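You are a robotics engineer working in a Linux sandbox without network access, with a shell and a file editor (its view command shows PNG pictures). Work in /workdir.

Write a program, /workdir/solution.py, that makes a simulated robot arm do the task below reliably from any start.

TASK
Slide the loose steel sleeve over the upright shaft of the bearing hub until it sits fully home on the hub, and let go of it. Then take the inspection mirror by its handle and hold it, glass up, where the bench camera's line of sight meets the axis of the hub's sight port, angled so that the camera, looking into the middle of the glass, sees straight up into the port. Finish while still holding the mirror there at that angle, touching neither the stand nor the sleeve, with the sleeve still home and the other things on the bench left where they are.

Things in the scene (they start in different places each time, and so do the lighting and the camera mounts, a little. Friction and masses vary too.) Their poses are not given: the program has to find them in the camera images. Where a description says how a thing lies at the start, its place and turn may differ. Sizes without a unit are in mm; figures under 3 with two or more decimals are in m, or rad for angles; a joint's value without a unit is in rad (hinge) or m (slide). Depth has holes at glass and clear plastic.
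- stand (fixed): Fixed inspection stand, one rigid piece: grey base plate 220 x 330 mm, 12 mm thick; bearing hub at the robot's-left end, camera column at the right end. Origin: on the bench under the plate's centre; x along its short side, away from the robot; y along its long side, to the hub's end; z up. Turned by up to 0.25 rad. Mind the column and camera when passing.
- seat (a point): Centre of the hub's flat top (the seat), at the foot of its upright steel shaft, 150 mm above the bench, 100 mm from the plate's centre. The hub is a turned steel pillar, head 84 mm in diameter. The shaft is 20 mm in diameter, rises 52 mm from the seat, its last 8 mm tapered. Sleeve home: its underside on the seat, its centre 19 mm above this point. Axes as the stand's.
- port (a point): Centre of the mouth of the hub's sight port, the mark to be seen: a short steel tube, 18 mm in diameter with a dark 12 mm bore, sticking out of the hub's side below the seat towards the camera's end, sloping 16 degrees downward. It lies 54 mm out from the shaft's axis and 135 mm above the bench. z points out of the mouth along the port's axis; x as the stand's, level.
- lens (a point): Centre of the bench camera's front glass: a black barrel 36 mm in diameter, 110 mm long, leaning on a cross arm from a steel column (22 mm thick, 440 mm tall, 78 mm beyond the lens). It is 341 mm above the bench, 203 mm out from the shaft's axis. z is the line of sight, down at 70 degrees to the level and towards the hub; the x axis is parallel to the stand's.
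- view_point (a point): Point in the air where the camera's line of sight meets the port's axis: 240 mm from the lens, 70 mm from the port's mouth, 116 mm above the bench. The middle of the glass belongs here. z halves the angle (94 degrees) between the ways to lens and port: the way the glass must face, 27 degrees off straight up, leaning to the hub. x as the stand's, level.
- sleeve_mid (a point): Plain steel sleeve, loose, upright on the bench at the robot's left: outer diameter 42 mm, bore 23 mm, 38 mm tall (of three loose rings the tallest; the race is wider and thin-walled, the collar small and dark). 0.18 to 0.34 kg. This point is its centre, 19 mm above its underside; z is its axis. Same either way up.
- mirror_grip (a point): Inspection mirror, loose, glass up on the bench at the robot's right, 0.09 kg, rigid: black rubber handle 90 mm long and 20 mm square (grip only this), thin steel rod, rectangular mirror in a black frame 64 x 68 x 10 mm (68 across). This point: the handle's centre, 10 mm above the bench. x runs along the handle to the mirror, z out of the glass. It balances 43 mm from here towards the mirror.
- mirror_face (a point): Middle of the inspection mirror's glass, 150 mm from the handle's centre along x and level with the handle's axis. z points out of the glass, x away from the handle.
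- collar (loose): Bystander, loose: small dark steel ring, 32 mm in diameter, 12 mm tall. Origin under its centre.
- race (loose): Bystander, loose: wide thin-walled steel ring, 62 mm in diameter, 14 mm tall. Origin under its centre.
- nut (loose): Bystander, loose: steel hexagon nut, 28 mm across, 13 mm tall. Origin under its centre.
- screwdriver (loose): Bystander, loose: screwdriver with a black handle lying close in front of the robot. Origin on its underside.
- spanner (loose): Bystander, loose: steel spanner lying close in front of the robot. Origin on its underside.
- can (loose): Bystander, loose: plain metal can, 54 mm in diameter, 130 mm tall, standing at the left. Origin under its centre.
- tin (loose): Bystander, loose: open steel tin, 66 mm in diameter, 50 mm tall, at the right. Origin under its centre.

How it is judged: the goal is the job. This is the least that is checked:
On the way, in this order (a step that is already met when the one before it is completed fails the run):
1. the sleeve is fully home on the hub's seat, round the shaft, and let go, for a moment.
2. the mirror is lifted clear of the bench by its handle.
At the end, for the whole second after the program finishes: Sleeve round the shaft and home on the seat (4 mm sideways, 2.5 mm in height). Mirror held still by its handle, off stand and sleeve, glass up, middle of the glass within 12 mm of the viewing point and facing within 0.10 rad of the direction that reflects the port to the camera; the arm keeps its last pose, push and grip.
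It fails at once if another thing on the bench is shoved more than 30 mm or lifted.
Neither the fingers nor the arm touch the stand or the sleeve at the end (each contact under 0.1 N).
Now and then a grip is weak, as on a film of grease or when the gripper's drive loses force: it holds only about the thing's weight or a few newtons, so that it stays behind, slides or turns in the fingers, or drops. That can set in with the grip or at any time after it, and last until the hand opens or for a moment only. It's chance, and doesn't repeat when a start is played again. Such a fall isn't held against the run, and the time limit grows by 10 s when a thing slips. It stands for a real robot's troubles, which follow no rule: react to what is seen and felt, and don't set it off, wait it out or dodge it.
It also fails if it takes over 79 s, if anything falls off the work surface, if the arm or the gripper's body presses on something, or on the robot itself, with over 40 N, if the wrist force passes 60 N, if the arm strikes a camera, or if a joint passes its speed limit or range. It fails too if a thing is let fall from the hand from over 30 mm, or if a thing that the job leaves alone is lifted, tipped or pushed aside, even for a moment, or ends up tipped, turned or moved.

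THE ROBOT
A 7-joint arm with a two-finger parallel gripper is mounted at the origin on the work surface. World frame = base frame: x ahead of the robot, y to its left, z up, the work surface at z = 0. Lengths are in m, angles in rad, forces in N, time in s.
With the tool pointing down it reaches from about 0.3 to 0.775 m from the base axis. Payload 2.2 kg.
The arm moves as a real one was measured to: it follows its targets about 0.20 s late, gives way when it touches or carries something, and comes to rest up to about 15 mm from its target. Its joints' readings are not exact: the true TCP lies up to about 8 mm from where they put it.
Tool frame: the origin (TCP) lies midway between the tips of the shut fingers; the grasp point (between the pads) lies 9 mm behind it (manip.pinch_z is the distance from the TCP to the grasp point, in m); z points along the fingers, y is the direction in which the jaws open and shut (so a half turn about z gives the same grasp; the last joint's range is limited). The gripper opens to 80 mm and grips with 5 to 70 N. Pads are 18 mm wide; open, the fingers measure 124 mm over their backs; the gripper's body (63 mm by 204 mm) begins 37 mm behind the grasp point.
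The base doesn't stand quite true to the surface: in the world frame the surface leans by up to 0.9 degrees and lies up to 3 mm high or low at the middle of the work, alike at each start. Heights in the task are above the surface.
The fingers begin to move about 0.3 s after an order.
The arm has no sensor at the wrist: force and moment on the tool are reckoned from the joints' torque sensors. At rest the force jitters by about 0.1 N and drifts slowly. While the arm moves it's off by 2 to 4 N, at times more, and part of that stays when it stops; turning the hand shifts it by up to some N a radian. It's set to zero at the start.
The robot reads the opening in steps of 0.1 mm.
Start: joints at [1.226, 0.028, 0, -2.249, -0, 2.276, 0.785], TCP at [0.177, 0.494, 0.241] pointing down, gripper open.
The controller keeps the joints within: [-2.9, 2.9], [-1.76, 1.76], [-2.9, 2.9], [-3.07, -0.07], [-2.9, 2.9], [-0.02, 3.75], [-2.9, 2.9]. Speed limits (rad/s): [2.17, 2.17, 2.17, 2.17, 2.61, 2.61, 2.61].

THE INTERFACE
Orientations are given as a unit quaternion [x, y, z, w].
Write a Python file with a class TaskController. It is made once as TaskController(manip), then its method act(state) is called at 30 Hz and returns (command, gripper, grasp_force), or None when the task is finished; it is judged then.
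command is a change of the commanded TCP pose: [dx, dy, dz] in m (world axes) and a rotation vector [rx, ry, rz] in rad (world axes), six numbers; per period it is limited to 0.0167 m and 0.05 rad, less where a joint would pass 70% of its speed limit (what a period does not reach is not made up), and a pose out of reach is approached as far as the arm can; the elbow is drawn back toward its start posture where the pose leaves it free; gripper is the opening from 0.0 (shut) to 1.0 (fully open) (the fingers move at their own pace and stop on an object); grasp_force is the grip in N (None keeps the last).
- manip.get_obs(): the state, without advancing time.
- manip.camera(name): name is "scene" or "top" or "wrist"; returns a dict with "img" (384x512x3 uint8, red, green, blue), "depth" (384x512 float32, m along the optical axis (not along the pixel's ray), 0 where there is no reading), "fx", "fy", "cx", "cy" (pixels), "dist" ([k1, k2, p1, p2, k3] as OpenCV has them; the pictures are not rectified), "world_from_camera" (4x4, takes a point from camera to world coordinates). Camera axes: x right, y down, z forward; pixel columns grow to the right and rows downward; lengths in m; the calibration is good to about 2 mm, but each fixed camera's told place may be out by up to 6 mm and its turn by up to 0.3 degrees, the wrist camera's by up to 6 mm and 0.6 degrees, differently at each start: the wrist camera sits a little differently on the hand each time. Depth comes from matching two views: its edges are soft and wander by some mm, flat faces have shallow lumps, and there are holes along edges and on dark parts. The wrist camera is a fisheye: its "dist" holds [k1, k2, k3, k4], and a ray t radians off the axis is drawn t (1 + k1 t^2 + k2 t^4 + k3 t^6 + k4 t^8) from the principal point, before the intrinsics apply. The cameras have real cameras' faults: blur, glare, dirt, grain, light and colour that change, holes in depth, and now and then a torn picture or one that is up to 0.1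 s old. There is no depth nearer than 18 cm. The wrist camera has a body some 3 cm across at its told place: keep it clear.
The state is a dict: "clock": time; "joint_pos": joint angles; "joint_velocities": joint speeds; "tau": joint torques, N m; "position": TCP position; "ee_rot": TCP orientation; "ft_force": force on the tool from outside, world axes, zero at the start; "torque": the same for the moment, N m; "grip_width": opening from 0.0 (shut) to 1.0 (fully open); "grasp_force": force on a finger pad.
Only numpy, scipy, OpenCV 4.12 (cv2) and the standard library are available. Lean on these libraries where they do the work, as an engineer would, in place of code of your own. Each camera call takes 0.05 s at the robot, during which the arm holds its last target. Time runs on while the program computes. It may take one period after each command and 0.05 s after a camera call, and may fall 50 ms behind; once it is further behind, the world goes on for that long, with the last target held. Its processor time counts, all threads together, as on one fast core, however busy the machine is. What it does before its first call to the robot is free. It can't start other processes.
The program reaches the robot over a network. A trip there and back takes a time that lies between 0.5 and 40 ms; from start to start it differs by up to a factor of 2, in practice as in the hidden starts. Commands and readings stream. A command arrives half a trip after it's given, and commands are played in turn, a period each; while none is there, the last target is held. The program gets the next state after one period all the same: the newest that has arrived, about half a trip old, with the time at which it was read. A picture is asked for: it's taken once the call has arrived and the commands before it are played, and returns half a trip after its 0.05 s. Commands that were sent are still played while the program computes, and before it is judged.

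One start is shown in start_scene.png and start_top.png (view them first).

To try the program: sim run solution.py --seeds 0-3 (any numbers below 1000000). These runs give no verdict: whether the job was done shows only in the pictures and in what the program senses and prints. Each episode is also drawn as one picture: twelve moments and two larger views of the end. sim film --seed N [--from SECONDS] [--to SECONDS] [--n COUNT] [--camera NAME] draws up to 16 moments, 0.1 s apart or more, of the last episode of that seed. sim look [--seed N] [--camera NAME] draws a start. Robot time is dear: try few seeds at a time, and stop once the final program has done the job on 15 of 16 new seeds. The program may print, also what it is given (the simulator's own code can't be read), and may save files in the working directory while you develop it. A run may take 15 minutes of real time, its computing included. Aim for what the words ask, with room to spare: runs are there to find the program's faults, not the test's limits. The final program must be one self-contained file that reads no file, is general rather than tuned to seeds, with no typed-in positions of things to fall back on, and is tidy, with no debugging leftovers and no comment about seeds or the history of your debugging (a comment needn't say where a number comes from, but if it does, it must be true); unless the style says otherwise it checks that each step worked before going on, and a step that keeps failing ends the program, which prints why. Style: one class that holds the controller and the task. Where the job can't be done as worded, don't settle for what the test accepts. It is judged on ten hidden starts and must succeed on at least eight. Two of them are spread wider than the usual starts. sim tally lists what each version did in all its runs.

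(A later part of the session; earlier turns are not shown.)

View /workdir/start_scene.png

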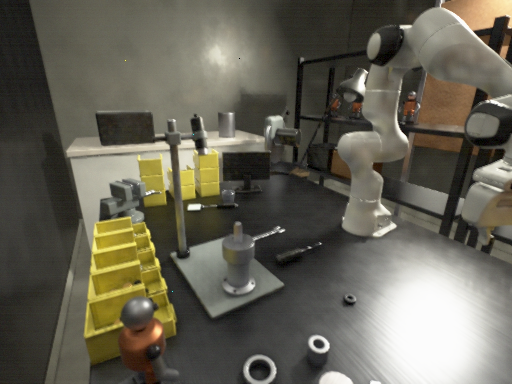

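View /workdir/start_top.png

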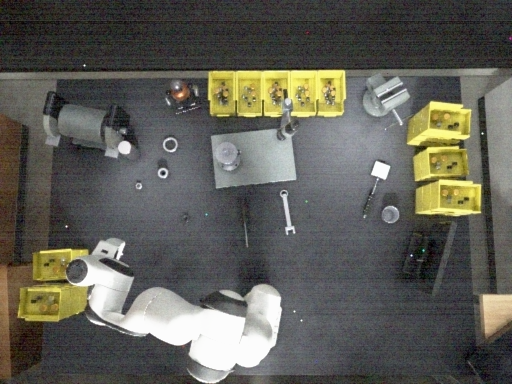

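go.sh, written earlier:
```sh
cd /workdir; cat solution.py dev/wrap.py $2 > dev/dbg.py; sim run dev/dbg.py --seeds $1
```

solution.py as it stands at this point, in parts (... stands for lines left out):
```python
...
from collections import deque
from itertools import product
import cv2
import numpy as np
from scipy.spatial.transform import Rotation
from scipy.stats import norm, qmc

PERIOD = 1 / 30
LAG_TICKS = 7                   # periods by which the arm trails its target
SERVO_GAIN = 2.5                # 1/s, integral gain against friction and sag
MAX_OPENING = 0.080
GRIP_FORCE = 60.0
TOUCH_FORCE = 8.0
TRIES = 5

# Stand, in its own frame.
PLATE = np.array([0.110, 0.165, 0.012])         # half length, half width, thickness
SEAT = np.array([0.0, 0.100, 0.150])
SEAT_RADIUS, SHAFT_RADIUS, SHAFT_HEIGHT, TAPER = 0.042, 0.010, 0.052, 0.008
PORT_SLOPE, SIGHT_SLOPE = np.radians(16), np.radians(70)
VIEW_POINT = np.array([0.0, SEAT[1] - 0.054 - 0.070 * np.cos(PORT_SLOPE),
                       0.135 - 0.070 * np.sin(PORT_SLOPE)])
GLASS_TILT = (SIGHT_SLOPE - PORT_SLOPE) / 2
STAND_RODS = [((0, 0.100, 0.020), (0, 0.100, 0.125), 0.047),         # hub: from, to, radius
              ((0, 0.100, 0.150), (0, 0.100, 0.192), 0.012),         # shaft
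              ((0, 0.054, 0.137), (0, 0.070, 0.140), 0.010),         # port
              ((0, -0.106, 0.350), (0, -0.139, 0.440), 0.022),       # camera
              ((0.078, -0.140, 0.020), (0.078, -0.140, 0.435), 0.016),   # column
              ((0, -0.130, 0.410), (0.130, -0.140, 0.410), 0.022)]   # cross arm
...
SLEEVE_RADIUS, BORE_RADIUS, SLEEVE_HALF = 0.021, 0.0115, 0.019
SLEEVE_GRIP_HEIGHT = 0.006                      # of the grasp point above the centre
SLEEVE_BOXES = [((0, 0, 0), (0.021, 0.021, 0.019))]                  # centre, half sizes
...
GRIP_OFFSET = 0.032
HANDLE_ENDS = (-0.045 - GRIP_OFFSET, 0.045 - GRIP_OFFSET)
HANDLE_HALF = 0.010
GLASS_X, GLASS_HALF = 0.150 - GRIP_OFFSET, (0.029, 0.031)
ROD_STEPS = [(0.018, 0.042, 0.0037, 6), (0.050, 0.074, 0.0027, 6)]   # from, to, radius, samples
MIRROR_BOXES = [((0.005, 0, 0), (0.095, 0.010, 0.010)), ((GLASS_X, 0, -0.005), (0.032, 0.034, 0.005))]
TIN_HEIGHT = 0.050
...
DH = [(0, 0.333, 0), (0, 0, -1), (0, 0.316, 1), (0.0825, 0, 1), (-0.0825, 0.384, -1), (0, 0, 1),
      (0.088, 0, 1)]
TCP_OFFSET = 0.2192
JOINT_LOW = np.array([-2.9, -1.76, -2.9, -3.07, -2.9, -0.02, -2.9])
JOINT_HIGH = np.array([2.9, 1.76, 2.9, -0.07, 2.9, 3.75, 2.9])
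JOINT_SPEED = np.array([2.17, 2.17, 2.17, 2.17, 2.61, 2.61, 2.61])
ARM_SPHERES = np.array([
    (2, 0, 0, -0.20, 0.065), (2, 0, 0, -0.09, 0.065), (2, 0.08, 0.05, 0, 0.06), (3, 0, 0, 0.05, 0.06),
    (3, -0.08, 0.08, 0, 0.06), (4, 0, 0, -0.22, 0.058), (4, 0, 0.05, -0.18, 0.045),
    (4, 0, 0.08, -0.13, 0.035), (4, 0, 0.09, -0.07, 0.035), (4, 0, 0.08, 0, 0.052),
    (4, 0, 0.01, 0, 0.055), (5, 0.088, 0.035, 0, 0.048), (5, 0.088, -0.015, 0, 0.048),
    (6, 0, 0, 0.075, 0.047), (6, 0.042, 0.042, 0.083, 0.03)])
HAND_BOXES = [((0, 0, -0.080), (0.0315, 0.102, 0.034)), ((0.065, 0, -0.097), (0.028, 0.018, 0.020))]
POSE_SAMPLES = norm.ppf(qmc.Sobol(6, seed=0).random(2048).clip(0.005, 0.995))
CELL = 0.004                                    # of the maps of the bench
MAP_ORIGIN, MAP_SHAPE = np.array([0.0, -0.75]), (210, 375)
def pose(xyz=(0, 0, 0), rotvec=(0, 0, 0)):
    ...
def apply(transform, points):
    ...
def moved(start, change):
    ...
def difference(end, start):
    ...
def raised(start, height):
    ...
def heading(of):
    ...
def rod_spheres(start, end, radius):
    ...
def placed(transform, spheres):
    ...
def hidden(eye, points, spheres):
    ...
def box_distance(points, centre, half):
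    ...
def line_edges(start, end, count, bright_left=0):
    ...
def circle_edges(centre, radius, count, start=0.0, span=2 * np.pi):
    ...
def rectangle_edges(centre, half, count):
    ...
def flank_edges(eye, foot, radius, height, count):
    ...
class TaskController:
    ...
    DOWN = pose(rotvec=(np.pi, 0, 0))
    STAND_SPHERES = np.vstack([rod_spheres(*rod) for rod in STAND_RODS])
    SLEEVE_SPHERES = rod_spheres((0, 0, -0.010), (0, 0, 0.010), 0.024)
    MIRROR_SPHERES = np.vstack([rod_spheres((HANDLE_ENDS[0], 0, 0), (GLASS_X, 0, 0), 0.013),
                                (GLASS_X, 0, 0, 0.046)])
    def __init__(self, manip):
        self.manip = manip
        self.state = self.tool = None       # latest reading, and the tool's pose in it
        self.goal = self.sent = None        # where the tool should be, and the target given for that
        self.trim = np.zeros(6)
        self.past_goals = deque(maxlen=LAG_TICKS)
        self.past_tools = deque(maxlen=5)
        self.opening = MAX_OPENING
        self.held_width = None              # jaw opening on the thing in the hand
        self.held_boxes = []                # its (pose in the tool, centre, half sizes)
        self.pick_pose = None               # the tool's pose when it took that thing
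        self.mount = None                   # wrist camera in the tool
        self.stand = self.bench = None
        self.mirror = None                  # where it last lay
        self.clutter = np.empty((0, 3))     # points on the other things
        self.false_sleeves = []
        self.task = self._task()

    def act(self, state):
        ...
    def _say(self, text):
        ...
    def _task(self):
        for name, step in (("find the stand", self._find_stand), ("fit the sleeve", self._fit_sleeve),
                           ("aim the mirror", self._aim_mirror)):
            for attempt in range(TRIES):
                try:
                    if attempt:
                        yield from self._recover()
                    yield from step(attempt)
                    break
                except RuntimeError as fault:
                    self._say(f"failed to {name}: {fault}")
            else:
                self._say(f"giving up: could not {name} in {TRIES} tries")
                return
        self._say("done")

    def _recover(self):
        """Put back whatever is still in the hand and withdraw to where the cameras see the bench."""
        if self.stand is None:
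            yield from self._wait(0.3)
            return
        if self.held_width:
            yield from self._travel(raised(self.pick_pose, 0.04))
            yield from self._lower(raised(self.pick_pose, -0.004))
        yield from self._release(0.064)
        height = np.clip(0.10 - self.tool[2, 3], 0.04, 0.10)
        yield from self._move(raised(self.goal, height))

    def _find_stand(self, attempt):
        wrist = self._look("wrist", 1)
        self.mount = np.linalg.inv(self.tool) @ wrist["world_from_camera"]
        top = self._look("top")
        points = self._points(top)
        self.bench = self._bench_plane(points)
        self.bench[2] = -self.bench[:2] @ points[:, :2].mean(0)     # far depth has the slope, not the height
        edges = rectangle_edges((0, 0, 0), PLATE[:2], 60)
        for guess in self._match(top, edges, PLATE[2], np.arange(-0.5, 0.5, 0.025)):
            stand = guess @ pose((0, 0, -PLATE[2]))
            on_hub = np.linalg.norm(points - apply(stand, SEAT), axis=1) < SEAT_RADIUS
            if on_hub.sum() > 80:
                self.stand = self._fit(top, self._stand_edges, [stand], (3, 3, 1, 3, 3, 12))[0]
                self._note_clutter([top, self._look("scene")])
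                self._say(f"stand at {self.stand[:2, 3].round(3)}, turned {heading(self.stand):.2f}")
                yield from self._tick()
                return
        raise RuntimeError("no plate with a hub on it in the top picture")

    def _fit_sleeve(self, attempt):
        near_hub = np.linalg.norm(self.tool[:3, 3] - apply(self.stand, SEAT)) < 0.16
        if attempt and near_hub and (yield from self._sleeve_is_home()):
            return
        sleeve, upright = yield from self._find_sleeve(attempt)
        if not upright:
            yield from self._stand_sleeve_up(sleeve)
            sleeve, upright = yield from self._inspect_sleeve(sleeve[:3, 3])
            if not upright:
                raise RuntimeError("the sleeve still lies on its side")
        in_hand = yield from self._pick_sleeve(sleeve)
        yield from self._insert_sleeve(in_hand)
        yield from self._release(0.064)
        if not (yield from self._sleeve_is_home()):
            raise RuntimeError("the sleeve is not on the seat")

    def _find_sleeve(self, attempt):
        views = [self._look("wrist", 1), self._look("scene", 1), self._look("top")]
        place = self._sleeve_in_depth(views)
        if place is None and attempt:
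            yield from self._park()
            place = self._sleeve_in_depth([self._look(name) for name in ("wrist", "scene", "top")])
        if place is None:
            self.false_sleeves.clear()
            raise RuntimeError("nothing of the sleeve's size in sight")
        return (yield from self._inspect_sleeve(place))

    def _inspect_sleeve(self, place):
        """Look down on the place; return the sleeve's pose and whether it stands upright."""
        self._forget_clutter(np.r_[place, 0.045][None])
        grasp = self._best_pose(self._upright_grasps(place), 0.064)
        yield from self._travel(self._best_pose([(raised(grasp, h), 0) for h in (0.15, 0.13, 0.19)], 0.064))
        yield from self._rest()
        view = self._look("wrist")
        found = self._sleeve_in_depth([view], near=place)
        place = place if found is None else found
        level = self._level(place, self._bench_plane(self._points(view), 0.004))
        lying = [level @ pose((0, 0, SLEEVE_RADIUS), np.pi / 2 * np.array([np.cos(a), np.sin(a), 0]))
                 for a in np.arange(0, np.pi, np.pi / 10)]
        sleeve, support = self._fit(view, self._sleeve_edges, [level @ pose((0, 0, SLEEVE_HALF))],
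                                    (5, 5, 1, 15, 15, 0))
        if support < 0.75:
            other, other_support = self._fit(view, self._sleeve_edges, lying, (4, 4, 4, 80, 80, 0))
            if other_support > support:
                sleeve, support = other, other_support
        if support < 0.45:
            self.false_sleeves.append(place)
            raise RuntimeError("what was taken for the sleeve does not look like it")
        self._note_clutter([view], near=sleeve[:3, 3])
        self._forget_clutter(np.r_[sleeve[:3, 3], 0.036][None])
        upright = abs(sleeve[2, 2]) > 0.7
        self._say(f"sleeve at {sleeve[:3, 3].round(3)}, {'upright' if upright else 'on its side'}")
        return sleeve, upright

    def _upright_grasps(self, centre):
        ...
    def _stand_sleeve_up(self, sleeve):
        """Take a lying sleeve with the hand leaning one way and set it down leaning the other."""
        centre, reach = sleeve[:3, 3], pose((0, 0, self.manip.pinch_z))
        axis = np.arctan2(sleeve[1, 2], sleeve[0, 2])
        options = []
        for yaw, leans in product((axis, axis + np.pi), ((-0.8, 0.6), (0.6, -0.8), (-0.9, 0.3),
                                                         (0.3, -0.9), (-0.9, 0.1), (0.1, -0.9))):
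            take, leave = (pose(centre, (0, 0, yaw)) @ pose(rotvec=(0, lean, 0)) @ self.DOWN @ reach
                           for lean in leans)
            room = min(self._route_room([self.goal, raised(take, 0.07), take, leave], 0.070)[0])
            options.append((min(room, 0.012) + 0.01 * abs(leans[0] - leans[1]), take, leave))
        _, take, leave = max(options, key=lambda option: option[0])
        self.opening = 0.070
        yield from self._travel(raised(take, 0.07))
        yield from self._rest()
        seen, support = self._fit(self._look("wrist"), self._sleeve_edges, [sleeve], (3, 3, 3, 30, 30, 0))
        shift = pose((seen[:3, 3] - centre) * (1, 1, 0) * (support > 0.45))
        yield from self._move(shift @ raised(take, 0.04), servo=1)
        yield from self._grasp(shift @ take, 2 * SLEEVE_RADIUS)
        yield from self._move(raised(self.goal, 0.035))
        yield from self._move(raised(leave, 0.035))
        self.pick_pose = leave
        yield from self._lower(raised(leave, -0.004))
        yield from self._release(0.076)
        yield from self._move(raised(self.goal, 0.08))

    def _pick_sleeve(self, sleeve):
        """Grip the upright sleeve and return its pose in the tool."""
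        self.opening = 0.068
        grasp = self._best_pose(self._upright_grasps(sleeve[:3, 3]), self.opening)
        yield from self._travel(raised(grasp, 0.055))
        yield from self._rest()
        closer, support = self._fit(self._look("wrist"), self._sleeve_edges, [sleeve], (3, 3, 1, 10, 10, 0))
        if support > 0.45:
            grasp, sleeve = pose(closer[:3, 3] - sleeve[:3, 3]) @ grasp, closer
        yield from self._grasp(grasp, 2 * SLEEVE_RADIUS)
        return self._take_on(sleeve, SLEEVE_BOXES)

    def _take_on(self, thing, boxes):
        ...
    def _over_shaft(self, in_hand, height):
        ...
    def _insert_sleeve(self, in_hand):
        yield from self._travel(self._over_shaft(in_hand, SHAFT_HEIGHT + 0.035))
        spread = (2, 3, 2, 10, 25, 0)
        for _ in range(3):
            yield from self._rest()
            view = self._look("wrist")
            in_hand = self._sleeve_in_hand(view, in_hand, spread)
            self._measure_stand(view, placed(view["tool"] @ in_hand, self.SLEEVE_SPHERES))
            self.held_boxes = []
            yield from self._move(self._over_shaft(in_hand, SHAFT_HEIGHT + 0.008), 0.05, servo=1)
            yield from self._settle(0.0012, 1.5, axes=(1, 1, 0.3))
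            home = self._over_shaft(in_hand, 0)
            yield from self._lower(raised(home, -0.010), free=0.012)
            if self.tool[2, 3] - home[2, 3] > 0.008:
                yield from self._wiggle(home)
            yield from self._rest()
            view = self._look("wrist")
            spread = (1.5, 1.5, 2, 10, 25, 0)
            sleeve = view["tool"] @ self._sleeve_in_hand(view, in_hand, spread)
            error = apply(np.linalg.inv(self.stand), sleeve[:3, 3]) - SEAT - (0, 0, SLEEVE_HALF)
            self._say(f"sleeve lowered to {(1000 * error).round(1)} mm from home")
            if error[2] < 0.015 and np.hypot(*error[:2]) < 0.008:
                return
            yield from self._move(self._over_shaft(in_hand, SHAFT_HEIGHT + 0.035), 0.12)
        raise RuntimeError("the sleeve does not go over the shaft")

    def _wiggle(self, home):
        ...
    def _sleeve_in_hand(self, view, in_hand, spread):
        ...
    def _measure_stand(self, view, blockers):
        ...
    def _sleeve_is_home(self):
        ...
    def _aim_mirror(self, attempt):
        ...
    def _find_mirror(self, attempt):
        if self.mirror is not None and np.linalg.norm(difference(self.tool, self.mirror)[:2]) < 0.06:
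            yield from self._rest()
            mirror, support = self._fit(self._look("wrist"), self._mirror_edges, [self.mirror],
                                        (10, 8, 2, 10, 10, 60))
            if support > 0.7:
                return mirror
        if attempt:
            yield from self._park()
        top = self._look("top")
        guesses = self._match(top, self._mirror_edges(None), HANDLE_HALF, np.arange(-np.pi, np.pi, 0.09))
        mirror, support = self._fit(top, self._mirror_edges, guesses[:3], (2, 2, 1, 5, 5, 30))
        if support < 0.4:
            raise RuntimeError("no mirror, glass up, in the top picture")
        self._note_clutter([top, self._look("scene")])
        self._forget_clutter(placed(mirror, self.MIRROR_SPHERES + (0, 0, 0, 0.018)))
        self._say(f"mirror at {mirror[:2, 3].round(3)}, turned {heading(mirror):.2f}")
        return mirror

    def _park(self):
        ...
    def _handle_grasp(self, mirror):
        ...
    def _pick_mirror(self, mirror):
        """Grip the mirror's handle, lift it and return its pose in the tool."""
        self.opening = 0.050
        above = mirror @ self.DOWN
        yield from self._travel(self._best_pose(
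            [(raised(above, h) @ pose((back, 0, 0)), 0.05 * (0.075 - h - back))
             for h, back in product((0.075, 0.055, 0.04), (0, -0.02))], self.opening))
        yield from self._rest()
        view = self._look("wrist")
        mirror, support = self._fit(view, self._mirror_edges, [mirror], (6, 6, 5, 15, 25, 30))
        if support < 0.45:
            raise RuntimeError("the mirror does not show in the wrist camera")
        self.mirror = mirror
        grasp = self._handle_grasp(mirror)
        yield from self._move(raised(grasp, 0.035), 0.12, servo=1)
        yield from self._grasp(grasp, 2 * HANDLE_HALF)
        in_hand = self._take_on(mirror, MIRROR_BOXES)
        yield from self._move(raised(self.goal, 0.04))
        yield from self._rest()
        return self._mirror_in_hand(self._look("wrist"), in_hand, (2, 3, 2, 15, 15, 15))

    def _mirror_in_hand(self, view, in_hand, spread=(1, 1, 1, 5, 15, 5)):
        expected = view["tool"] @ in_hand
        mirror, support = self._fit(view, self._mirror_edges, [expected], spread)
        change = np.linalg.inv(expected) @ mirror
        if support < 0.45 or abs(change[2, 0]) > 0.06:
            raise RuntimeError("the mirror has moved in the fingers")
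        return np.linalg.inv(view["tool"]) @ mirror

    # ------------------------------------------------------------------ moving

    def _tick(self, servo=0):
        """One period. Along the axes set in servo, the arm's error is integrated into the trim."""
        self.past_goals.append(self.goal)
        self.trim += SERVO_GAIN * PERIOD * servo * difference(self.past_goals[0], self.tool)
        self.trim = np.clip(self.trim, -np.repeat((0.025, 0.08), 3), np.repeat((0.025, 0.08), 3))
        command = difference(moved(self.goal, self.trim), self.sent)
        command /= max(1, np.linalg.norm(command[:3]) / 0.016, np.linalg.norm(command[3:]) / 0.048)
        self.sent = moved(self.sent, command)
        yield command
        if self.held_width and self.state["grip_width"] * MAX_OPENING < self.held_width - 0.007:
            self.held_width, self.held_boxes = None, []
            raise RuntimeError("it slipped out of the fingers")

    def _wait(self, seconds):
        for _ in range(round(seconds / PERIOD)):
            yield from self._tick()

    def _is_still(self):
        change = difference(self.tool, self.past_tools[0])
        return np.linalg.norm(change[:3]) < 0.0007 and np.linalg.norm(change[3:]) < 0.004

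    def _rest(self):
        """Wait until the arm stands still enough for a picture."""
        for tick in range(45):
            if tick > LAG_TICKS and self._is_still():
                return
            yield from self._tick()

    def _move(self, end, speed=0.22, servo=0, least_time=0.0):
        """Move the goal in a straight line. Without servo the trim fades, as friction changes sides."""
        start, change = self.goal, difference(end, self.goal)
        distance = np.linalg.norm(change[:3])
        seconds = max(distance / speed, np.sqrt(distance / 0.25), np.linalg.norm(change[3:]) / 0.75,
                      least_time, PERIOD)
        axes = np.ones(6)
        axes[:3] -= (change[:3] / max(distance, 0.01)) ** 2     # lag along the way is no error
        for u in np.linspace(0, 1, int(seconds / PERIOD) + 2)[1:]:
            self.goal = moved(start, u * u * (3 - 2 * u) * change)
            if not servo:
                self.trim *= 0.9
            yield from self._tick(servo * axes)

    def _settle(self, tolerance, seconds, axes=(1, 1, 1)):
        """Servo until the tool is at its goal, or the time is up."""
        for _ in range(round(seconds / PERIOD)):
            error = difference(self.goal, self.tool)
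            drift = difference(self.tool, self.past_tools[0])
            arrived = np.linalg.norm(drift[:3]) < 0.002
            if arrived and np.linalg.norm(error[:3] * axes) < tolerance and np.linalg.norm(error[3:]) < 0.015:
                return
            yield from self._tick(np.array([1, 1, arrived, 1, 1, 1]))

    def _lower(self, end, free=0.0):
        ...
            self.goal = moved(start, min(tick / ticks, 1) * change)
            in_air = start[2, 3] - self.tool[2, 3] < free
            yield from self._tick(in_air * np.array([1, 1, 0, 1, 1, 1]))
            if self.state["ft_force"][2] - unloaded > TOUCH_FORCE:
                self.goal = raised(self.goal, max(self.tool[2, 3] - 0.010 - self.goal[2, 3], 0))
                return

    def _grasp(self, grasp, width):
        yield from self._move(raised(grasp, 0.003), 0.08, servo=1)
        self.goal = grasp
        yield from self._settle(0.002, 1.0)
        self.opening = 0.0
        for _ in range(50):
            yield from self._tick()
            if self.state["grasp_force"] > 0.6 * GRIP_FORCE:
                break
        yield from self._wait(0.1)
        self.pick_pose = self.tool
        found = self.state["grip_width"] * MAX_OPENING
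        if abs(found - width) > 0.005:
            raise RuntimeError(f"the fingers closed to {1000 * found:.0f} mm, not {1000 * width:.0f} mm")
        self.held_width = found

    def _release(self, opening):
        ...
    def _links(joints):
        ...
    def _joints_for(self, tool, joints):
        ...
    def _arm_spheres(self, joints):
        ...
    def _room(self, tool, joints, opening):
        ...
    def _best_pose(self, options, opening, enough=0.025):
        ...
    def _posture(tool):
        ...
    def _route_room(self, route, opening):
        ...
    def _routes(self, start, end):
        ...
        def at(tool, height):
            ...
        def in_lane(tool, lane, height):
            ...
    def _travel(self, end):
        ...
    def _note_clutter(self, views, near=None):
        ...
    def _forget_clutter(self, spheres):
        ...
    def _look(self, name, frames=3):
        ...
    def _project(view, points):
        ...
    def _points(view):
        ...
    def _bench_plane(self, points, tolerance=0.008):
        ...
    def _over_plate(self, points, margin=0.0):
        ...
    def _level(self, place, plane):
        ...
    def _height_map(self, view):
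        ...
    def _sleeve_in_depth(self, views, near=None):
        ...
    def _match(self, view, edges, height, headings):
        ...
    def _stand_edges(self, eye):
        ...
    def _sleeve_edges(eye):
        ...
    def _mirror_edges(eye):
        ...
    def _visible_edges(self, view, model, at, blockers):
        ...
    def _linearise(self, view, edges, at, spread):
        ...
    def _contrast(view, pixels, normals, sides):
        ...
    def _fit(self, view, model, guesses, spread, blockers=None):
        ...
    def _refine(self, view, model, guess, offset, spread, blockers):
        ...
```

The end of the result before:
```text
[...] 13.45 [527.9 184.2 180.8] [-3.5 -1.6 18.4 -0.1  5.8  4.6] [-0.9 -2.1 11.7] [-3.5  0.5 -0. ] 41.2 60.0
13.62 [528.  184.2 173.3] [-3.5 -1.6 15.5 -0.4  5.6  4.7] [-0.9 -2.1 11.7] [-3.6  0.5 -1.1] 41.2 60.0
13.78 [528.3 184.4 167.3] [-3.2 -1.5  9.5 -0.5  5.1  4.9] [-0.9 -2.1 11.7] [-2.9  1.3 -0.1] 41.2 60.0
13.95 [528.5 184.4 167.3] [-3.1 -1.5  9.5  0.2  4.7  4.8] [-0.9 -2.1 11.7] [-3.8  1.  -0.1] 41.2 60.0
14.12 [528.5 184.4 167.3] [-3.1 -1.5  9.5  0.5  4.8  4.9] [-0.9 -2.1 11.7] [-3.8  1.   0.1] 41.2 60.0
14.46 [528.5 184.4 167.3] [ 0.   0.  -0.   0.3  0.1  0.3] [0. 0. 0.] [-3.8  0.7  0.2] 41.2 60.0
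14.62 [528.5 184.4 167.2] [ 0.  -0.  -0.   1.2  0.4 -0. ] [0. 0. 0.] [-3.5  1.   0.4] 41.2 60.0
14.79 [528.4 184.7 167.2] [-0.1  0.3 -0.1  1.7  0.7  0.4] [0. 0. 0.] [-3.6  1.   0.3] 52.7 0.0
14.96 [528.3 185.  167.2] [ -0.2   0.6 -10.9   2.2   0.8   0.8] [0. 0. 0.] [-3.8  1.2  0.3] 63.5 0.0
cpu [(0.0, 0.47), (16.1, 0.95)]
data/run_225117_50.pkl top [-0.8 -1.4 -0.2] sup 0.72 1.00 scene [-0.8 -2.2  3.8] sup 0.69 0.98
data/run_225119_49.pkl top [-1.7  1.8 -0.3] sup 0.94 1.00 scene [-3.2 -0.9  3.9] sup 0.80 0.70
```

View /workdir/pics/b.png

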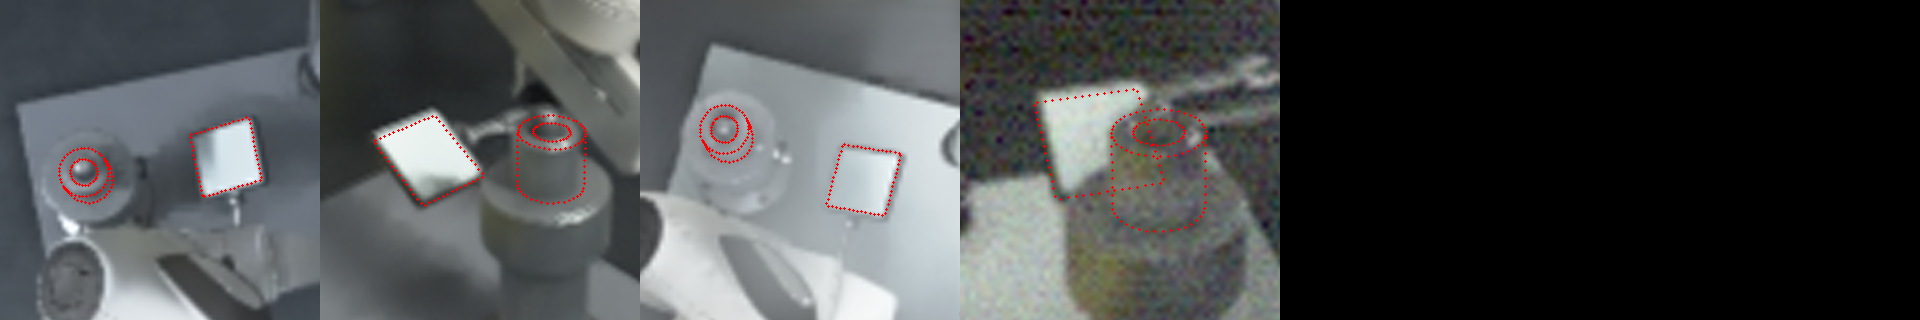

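```bash
cd /workdir; cat > dev/ed.py <<'E'
s=open('/workdir/solution.py').read()
def rep(a,b):
    global s
    assert s.count(a)==1,(s.count(a),a)
    s=s.replace(a,b)
def between(a,b,new):
    global s
    assert s.count(a)==1,a
    i=s.index(a);j=s.index(b,i);s=s[:i]+new+s[j:]
def save(): open('/workdir/solution.py','w').write(s)
E
cd dev; python3 - <<'E'
from ed import *
rep("SERVO_GAIN = 2.5 ","SERVO_GAIN = 4.0 ")
rep('''        self.past_goals = deque(maxlen=LAG_TICKS)
''','''        self.past_targets = deque(maxlen=LAG_TICKS + 1)     # (goal, trim)
''')
rep('''        self.pick_pose = None               # the tool's pose when it took that thing
''','''        self.pick_pose = None               # the tool's pose when it took that thing
        self.rest_poses = []                # tool poses in which it can be set down
        self.weak_ticks = 0
        self.put_back_range = 0.0           # from the pick pose, within which a weak grip is renewed
''')
between("    def _tick(self","    def _wait(",'''    def _tick(self, servo=0):
        """One period. Along the axes set in servo, the arm's error is integrated into the trim."""
        self.past_targets.append((self.goal, self.trim))
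        felt_goal, felt_trim = self.past_targets[0]
        error = difference(felt_goal, self.tool) - (self.trim - felt_trim)     # Smith predictor
        self.trim = np.clip(self.trim + SERVO_GAIN * PERIOD * servo * error, -MAX_TRIM, MAX_TRIM)
        command = difference(moved(self.goal, self.trim), self.sent)
        command /= max(1, np.linalg.norm(command[:3]) / 0.016, np.linalg.norm(command[3:]) / 0.048)
        self.sent = moved(self.sent, command)
        yield command
        if self.held_width:
            self._watch_grip()

    def _watch_grip(self):
        if self.state["grip_width"] * MAX_OPENING < self.held_width - 0.007:
            self.held_width, self.held_boxes = None, []
            raise RuntimeError("it slipped out of the fingers")
        self.weak_ticks = self.weak_ticks + 1 if self.state["grasp_force"] < 0.4 * GRIP_FORCE else 0
        carried = np.linalg.norm(self.tool[:3, 3] - self.pick_pose[:3, 3])
        if self.weak_ticks > 8 and carried < self.put_back_range:
            raise RuntimeError("the grip has gone weak")

''')
rep("self.trim *= 0.9","self.trim = 0.9 * self.trim")
rep("MAX_OPENING = 0.080\n","MAX_TRIM = np.repeat((0.025, 0.08), 3)\nMAX_OPENING = 0.080\n")
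between("    def _settle(","    def _grasp(",'''    def _settle(self, tolerance, seconds):
        """Servo until the tool is at its goal, or the time is up."""
        for _ in range(round(seconds / PERIOD)):
            error = difference(self.goal, self.tool)
            slow = np.linalg.norm(difference(self.tool, self.past_tools[0])[:3]) < 0.002
            if slow and np.linalg.norm(error[:3]) < tolerance and np.linalg.norm(error[3:]) < 0.015:
                return
            yield from self._tick(np.array([1, 1, slow, 1, 1, 1]))

    def _lower(self, end, aim_above=np.inf):
        """Go down to the end pose, or until something pushes back.

        While the tool is higher than aim_above it is servoed sideways, and creeps if it is off line.
        """
        start, change = self.goal, difference(end, self.goal)
        unloaded = self.state["ft_force"][2]
        step, progress = 0.045 * PERIOD / max(np.linalg.norm(change[:3]), 0.001), 0.0
        while progress < 1 + (LAG_TICKS + 2) * step:
            aiming = self.tool[2, 3] > aim_above
            off_line = np.linalg.norm(difference(self.goal, self.tool)[:2]) > 0.0013
            progress += step * (0.3 if aiming and off_line else 1)
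            self.goal = moved(start, min(progress, 1) * change)
            yield from self._tick(aiming * np.array([1, 1, 0, 1, 1, 1]))
            if self.state["ft_force"][2] - unloaded > TOUCH_FORCE:
                self.goal = raised(self.goal, max(self.tool[2, 3] - 0.012 - self.goal[2, 3], 0))
                return

''')
rep('''    def _grasp(self, grasp, width):
''','''    def _grasp(self, grasp, width, put_back_range):
''')
rep('''        self.held_width = found
''','''        self.held_width, self.weak_ticks, self.put_back_range = found, 0, put_back_range
        self.rest_poses = [self.pick_pose]
''')
rep("self._grasp(shift @ take, 2 * SLEEVE_RADIUS)","self._grasp(shift @ take, 2 * SLEEVE_RADIUS, 0.0)")
rep("self._grasp(grasp, 2 * SLEEVE_RADIUS)","self._grasp(grasp, 2 * SLEEVE_RADIUS, 0.10)")
rep("self._grasp(grasp, 2 * HANDLE_HALF)","self._grasp(grasp, 2 * HANDLE_HALF, np.inf)")
rep("        self.pick_pose = leave\n","")
rep('''            yield from self._move(self._over_shaft(in_hand, SHAFT_HEIGHT + 0.008), 0.05, servo=1)
            yield from self._settle(0.0012, 1.5, axes=(1, 1, 0.3))
            home = self._over_shaft(in_hand, 0)
            yield from self._lower(raised(home, -0.010), free=0.012)
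''','''            yield from self._move(self._over_shaft(in_hand, SHAFT_HEIGHT + 0.025), 0.05, servo=1)
            home = self._over_shaft(in_hand, 0)
            yield from self._lower(raised(home, -0.010), aim_above=home[2, 3] + SHAFT_HEIGHT + 0.001)
''')
between("    def _recover(","    def _find_stand(",'''    def _recover(self):
        """Set down whatever is still in the hand, open it and withdraw upward."""
        if self.stand is None:
            yield from self._wait(0.3)
            return
        if self.held_width:
            self.put_back_range = 0.0
            rest = self._best_pose([(tool, 0.05 * np.linalg.norm(difference(tool, self.tool)[:3]))
                                    for tool in self.rest_poses], self.held_width, enough=0.004)
            yield from self._travel(raised(rest, np.clip(self.tool[2, 3] - rest[2, 3], 0.03, 0.07)))
            yield from self._lower(raised(rest, -0.002))
        yield from self._release(0.064)
        yield from self._move(raised(self.goal, np.clip(0.08 - self.tool[2, 3], 0.02, 0.08)))

''')
rep('''        yield from self._move(raised(self.goal, 0.04))
        yield from self._rest()
        return self._mirror_in_hand(self._look("wrist"), in_hand, (2, 3, 2, 15, 15, 15))
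''','''        self.rest_poses += [self.stand @ pose((x - GLASS_X, y, PLATE[2] + HANDLE_HALF)) @ np.linalg.inv(in_hand)
                            for x, y in ((0.025, -0.030), (0.025, -0.055), (0.045, -0.020))]
        yield from self._move(raised(self.goal, 0.04))
        yield from self._rest()
        return self._mirror_in_hand(self._look("wrist"), in_hand, (2, 3, 2, 15, 15, 15))
''')
rep('''        if support < 0.45 or abs(change[2, 0]) > 0.06:''','''        if support < 0.5 or abs(change[2, 0]) > 0.06 or abs(change[2, 3]) > 0.006:''')
between('''        if self.mirror is not None and np.linalg''','''        if attempt:
            yield from self._park()
        top''','''        if attempt:
            yield from self._rest()
            below = self._level(self.tool[:3, 3], self.bench) @ pose((0, 0, HANDLE_HALF), (0, 0, heading(self.tool)))
            mirror, support = self._fit(self._look("wrist"), self._mirror_edges, [below], (10, 8, 4, 10, 20, 60))
            if support > 0.65:
                self._forget_clutter(placed(mirror, self.MIRROR_SPHERES + (0, 0, 0, 0.018)))
                return mirror
''')
rep('''        if attempt:
            yield from self._park()
        top''','''            yield from self._park()
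        top''')
rep('''        self.mirror = mirror
''','')
rep('''        self.mirror = None                  # where it last lay
''','')
between("        level = self._level(place, self._bench_plane","        if support < 0.45:\n            self.false",'''        level = self._level(place, self._bench_plane(self._points(view), 0.004))
        sleeve, support = self._fit(view, self._sleeve_edges, [level @ pose((0, 0, SLEEVE_HALF))],
                                    (5, 5, 1, 15, 15, 0))
        if may_lie:
            row, column = np.round((place[:2] - MAP_ORIGIN) / CELL).astype(int)
            middle = np.nan_to_num(self._height_map(view)[row - 2:row + 3, column - 2:column + 3])
            bore_shows = (middle < 0.022).sum() > 4
            lying = [level @ pose((0, 0, SLEEVE_RADIUS), np.pi / 2 * np.array([np.cos(a), np.sin(a), 0]))
                     for a in np.arange(0, np.pi, np.pi / 12)]
            other, other_support = self._fit(view, self._sleeve_edges, lying, (4, 2, 4, 20, 70, 0))
            if other_support > support + (0.15 if bore_shows else -0.15):
                sleeve, support = other, other_support
''')
rep("def _inspect_sleeve(self, place):","def _inspect_sleeve(self, place, may_lie):")
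rep("self._inspect_sleeve(place))","self._inspect_sleeve(place, may_lie=attempt > 0))")
rep("self._inspect_sleeve(sleeve[:3, 3])","self._inspect_sleeve(sleeve[:3, 3], may_lie=True)")
rep('''            lying = [level @ pose((0, 0, SLEEVE_RADIUS), np.pi / 2 * np.array([np.cos(a), np.sin(a), 0]))
                     for a in np.arange(0, np.pi, np.pi / 12)]''','''            lying = [level @ pose((0, 0, SLEEVE_RADIUS), (0, 0, yaw)) @ pose(rotvec=(np.pi / 2, 0, 0))
                     for yaw in np.arange(0, np.pi, np.pi / 12)]''')
rep("[sleeve], (3, 3, 3, 30, 30, 0))","[sleeve], (3, 1, 3, 10, 40, 0))")
rep('''        if place is None and attempt:''','''        if place is None:''')
save()
E
cd ..; bash dev/go.sh 2-7
```

```text
seed 2: ran (51.12 s, 1.48 s of it while the program computed)
  peaks (forces smoothed over 0.04 s; joint_speed as a share of its limit): {'wrist_N': 8.24, 'joint_speed': 0.49}
  printed:
      0.0 s  stand at [0.523 0.003], turned -0.20
      3.0 s  sleeve at [0.384 0.395 0.022], upright
      7.0 s  failed to fit the sleeve: the grip has gone weak
      7.1 s  failed to fit the sleeve: it slipped out of the fingers
     13.5 s  failed to fit the sleeve: what was taken for the sleeve does not look like it
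     19.1 s  sleeve at [0.384 0.399 0.022], upright
     28.7 s  sleeve lowered to [-1.8 -0.5 -1.3] mm from home
     30.6 s  sleeve seen [ 0.9 -1.5 -0.6] mm from home, edge support 0.74
     30.6 s  mirror at [ 0.469 -0.396], turned -1.25
     45.4 s  glass 37.8 mm and 0.012 rad from the viewing pose
     48.5 s  glass 3.4 mm and 0.012 rad from the viewing pose
     49.5 s  glass 3.5 mm and 0.016 rad from the viewing pose
     49.5 s  done
    /workdir/data/run_225308_62.pkl
seed 3: ran (32.32 s, 1.23 s of it while the program computed)
  peaks (forces smoothed over 0.04 s; joint_speed as a share of its limit): {'wrist_N': 9.83, 'joint_speed': 0.42}
  printed:
      0.0 s  stand at [0.569 0.001], turned 0.13
      4.3 s  sleeve at [0.601 0.259 0.023], upright
     13.7 s  sleeve lowered to [-0.9  0.6  0.3] mm from home
     15.7 s  sleeve seen [-0.1  0.5 -3.5] mm from home, edge support 0.76
     15.7 s  mirror at [ 0.408 -0.386], turned -0.80
     28.1 s  glass 30.0 mm and 0.020 rad from the viewing pose
     29.7 s  glass 2.3 mm and 0.005 rad from the viewing pose
     30.7 s  glass 3.1 mm and 0.010 rad from the viewing pose
     30.7 s  done
    /workdir/data/run_225280_64.pkl
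seed 4: ran (35.23 s, 1.25 s of it while the program computed)
  peaks (forces smoothed over 0.04 s; joint_speed as a share of its limit): {'wrist_N': 16.7, 'joint_speed': 0.45}
  printed:
      0.0 s  stand at [0.64  0.003], turned -0.22
      3.6 s  sleeve at [0.509 0.393 0.017], upright
     13.5 s  sleeve lowered to [-2.  -0.9 -2.6] mm from home
     15.5 s  sleeve seen [-0.1  1.3 -3.4] mm from home, edge support 0.70
     15.5 s  mirror at [ 0.479 -0.387], turned -0.35
     29.6 s  glass 35.7 mm and 0.024 rad from the viewing pose
     32.6 s  glass 1.0 mm and 0.013 rad from the viewing pose
     33.6 s  glass 1.0 mm and 0.013 rad from the viewing pose
     33.6 s  done
    /workdir/data/run_225286_67.pkl
seed 5: ran (30.41 s, 1.18 s of it while the program computed)
  peaks (forces smoothed over 0.04 s; joint_speed as a share of its limit): {'wrist_N': 11.5, 'joint_speed': 0.49}
  printed:
      0.0 s  stand at [0.561 0.01 ], turned -0.12
      3.6 s  sleeve at [0.521 0.284 0.019], upright
     12.8 s  sleeve lowered to [-1.   0.6 -0.9] mm from home
     14.8 s  sleeve seen [ 0.9  0.9 -3.1] mm from home, edge support 0.73
     14.8 s  mirror at [ 0.423 -0.205], turned -0.62
     26.3 s  glass 32.0 mm and 0.024 rad from the viewing pose
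     27.8 s  glass 0.6 mm and 0.006 rad from the viewing pose
     28.8 s  glass 1.8 mm and 0.013 rad from the viewing pose
     28.8 s  done
    /workdir/data/run_225279_66.pkl
seed 6: ran (32.62 s, 1.17 s of it while the program computed)
  peaks (forces smoothed over 0.04 s; joint_speed as a share of its limit): {'wrist_N': 9.94, 'joint_speed': 0.57}
  printed:
      0.0 s  stand at [ 0.605 -0.041], turned -0.06
      3.3 s  sleeve at [0.483 0.404 0.027], upright
     13.5 s  sleeve lowered to [-1.1  0.9 -0.8] mm from home
     15.5 s  sleeve seen [-0.1  1.1 -3.2] mm from home, edge support 0.76
     15.5 s  mirror at [ 0.391 -0.335], turned -0.26
     26.9 s  glass 38.3 mm and 0.016 rad from the viewing pose
     30.0 s  glass 2.0 mm and 0.012 rad from the viewing pose
     31.0 s  glass 2.1 mm and 0.014 rad from the viewing pose
     31.0 s  done
    /workdir/data/run_225322_72.pkl
seed 7: ran (38.25 s, 1.18 s of it while the program computed)
  peaks (forces smoothed over 0.04 s; joint_speed as a share of its limit): {'wrist_N': 10.25, 'joint_speed': 0.41}
  printed:
      0.0 s  stand at [ 0.58  -0.038], turned -0.14
      3.1 s  sleeve at [0.463 0.452 0.024], upright
     14.8 s  sleeve lowered to [10.   8.2 49.5] mm from home
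     19.0 s  sleeve lowered to [-1.   0.5 -1.1] mm from home
     20.9 s  sleeve seen [-0.3 -1.8 -4. ] mm from home, edge support 0.72
     20.9 s  mirror at [ 0.455 -0.353], turned -1.18
     33.5 s  glass 31.5 mm and 0.019 rad from the viewing pose
     35.7 s  glass 1.7 mm and 0.010 rad from the viewing pose
     36.6 s  glass 2.1 mm and 0.017 rad from the viewing pose
     36.6 s  done
    /workdir/data/run_225329_75.pkl
seed 2 drawn, picture: /workdir/pics/film_29_2.png
seed 3 drawn, picture: /workdir/pics/film_29_3.png
seed 4 drawn, picture: /workdir/pics/film_29_4.png
seed 5 drawn, picture: /workdir/pics/film_29_5.png
seed 6 drawn, picture: /workdir/pics/film_29_6.png
seed 7 drawn, picture: /workdir/pics/film_29_7.png
6 run
```

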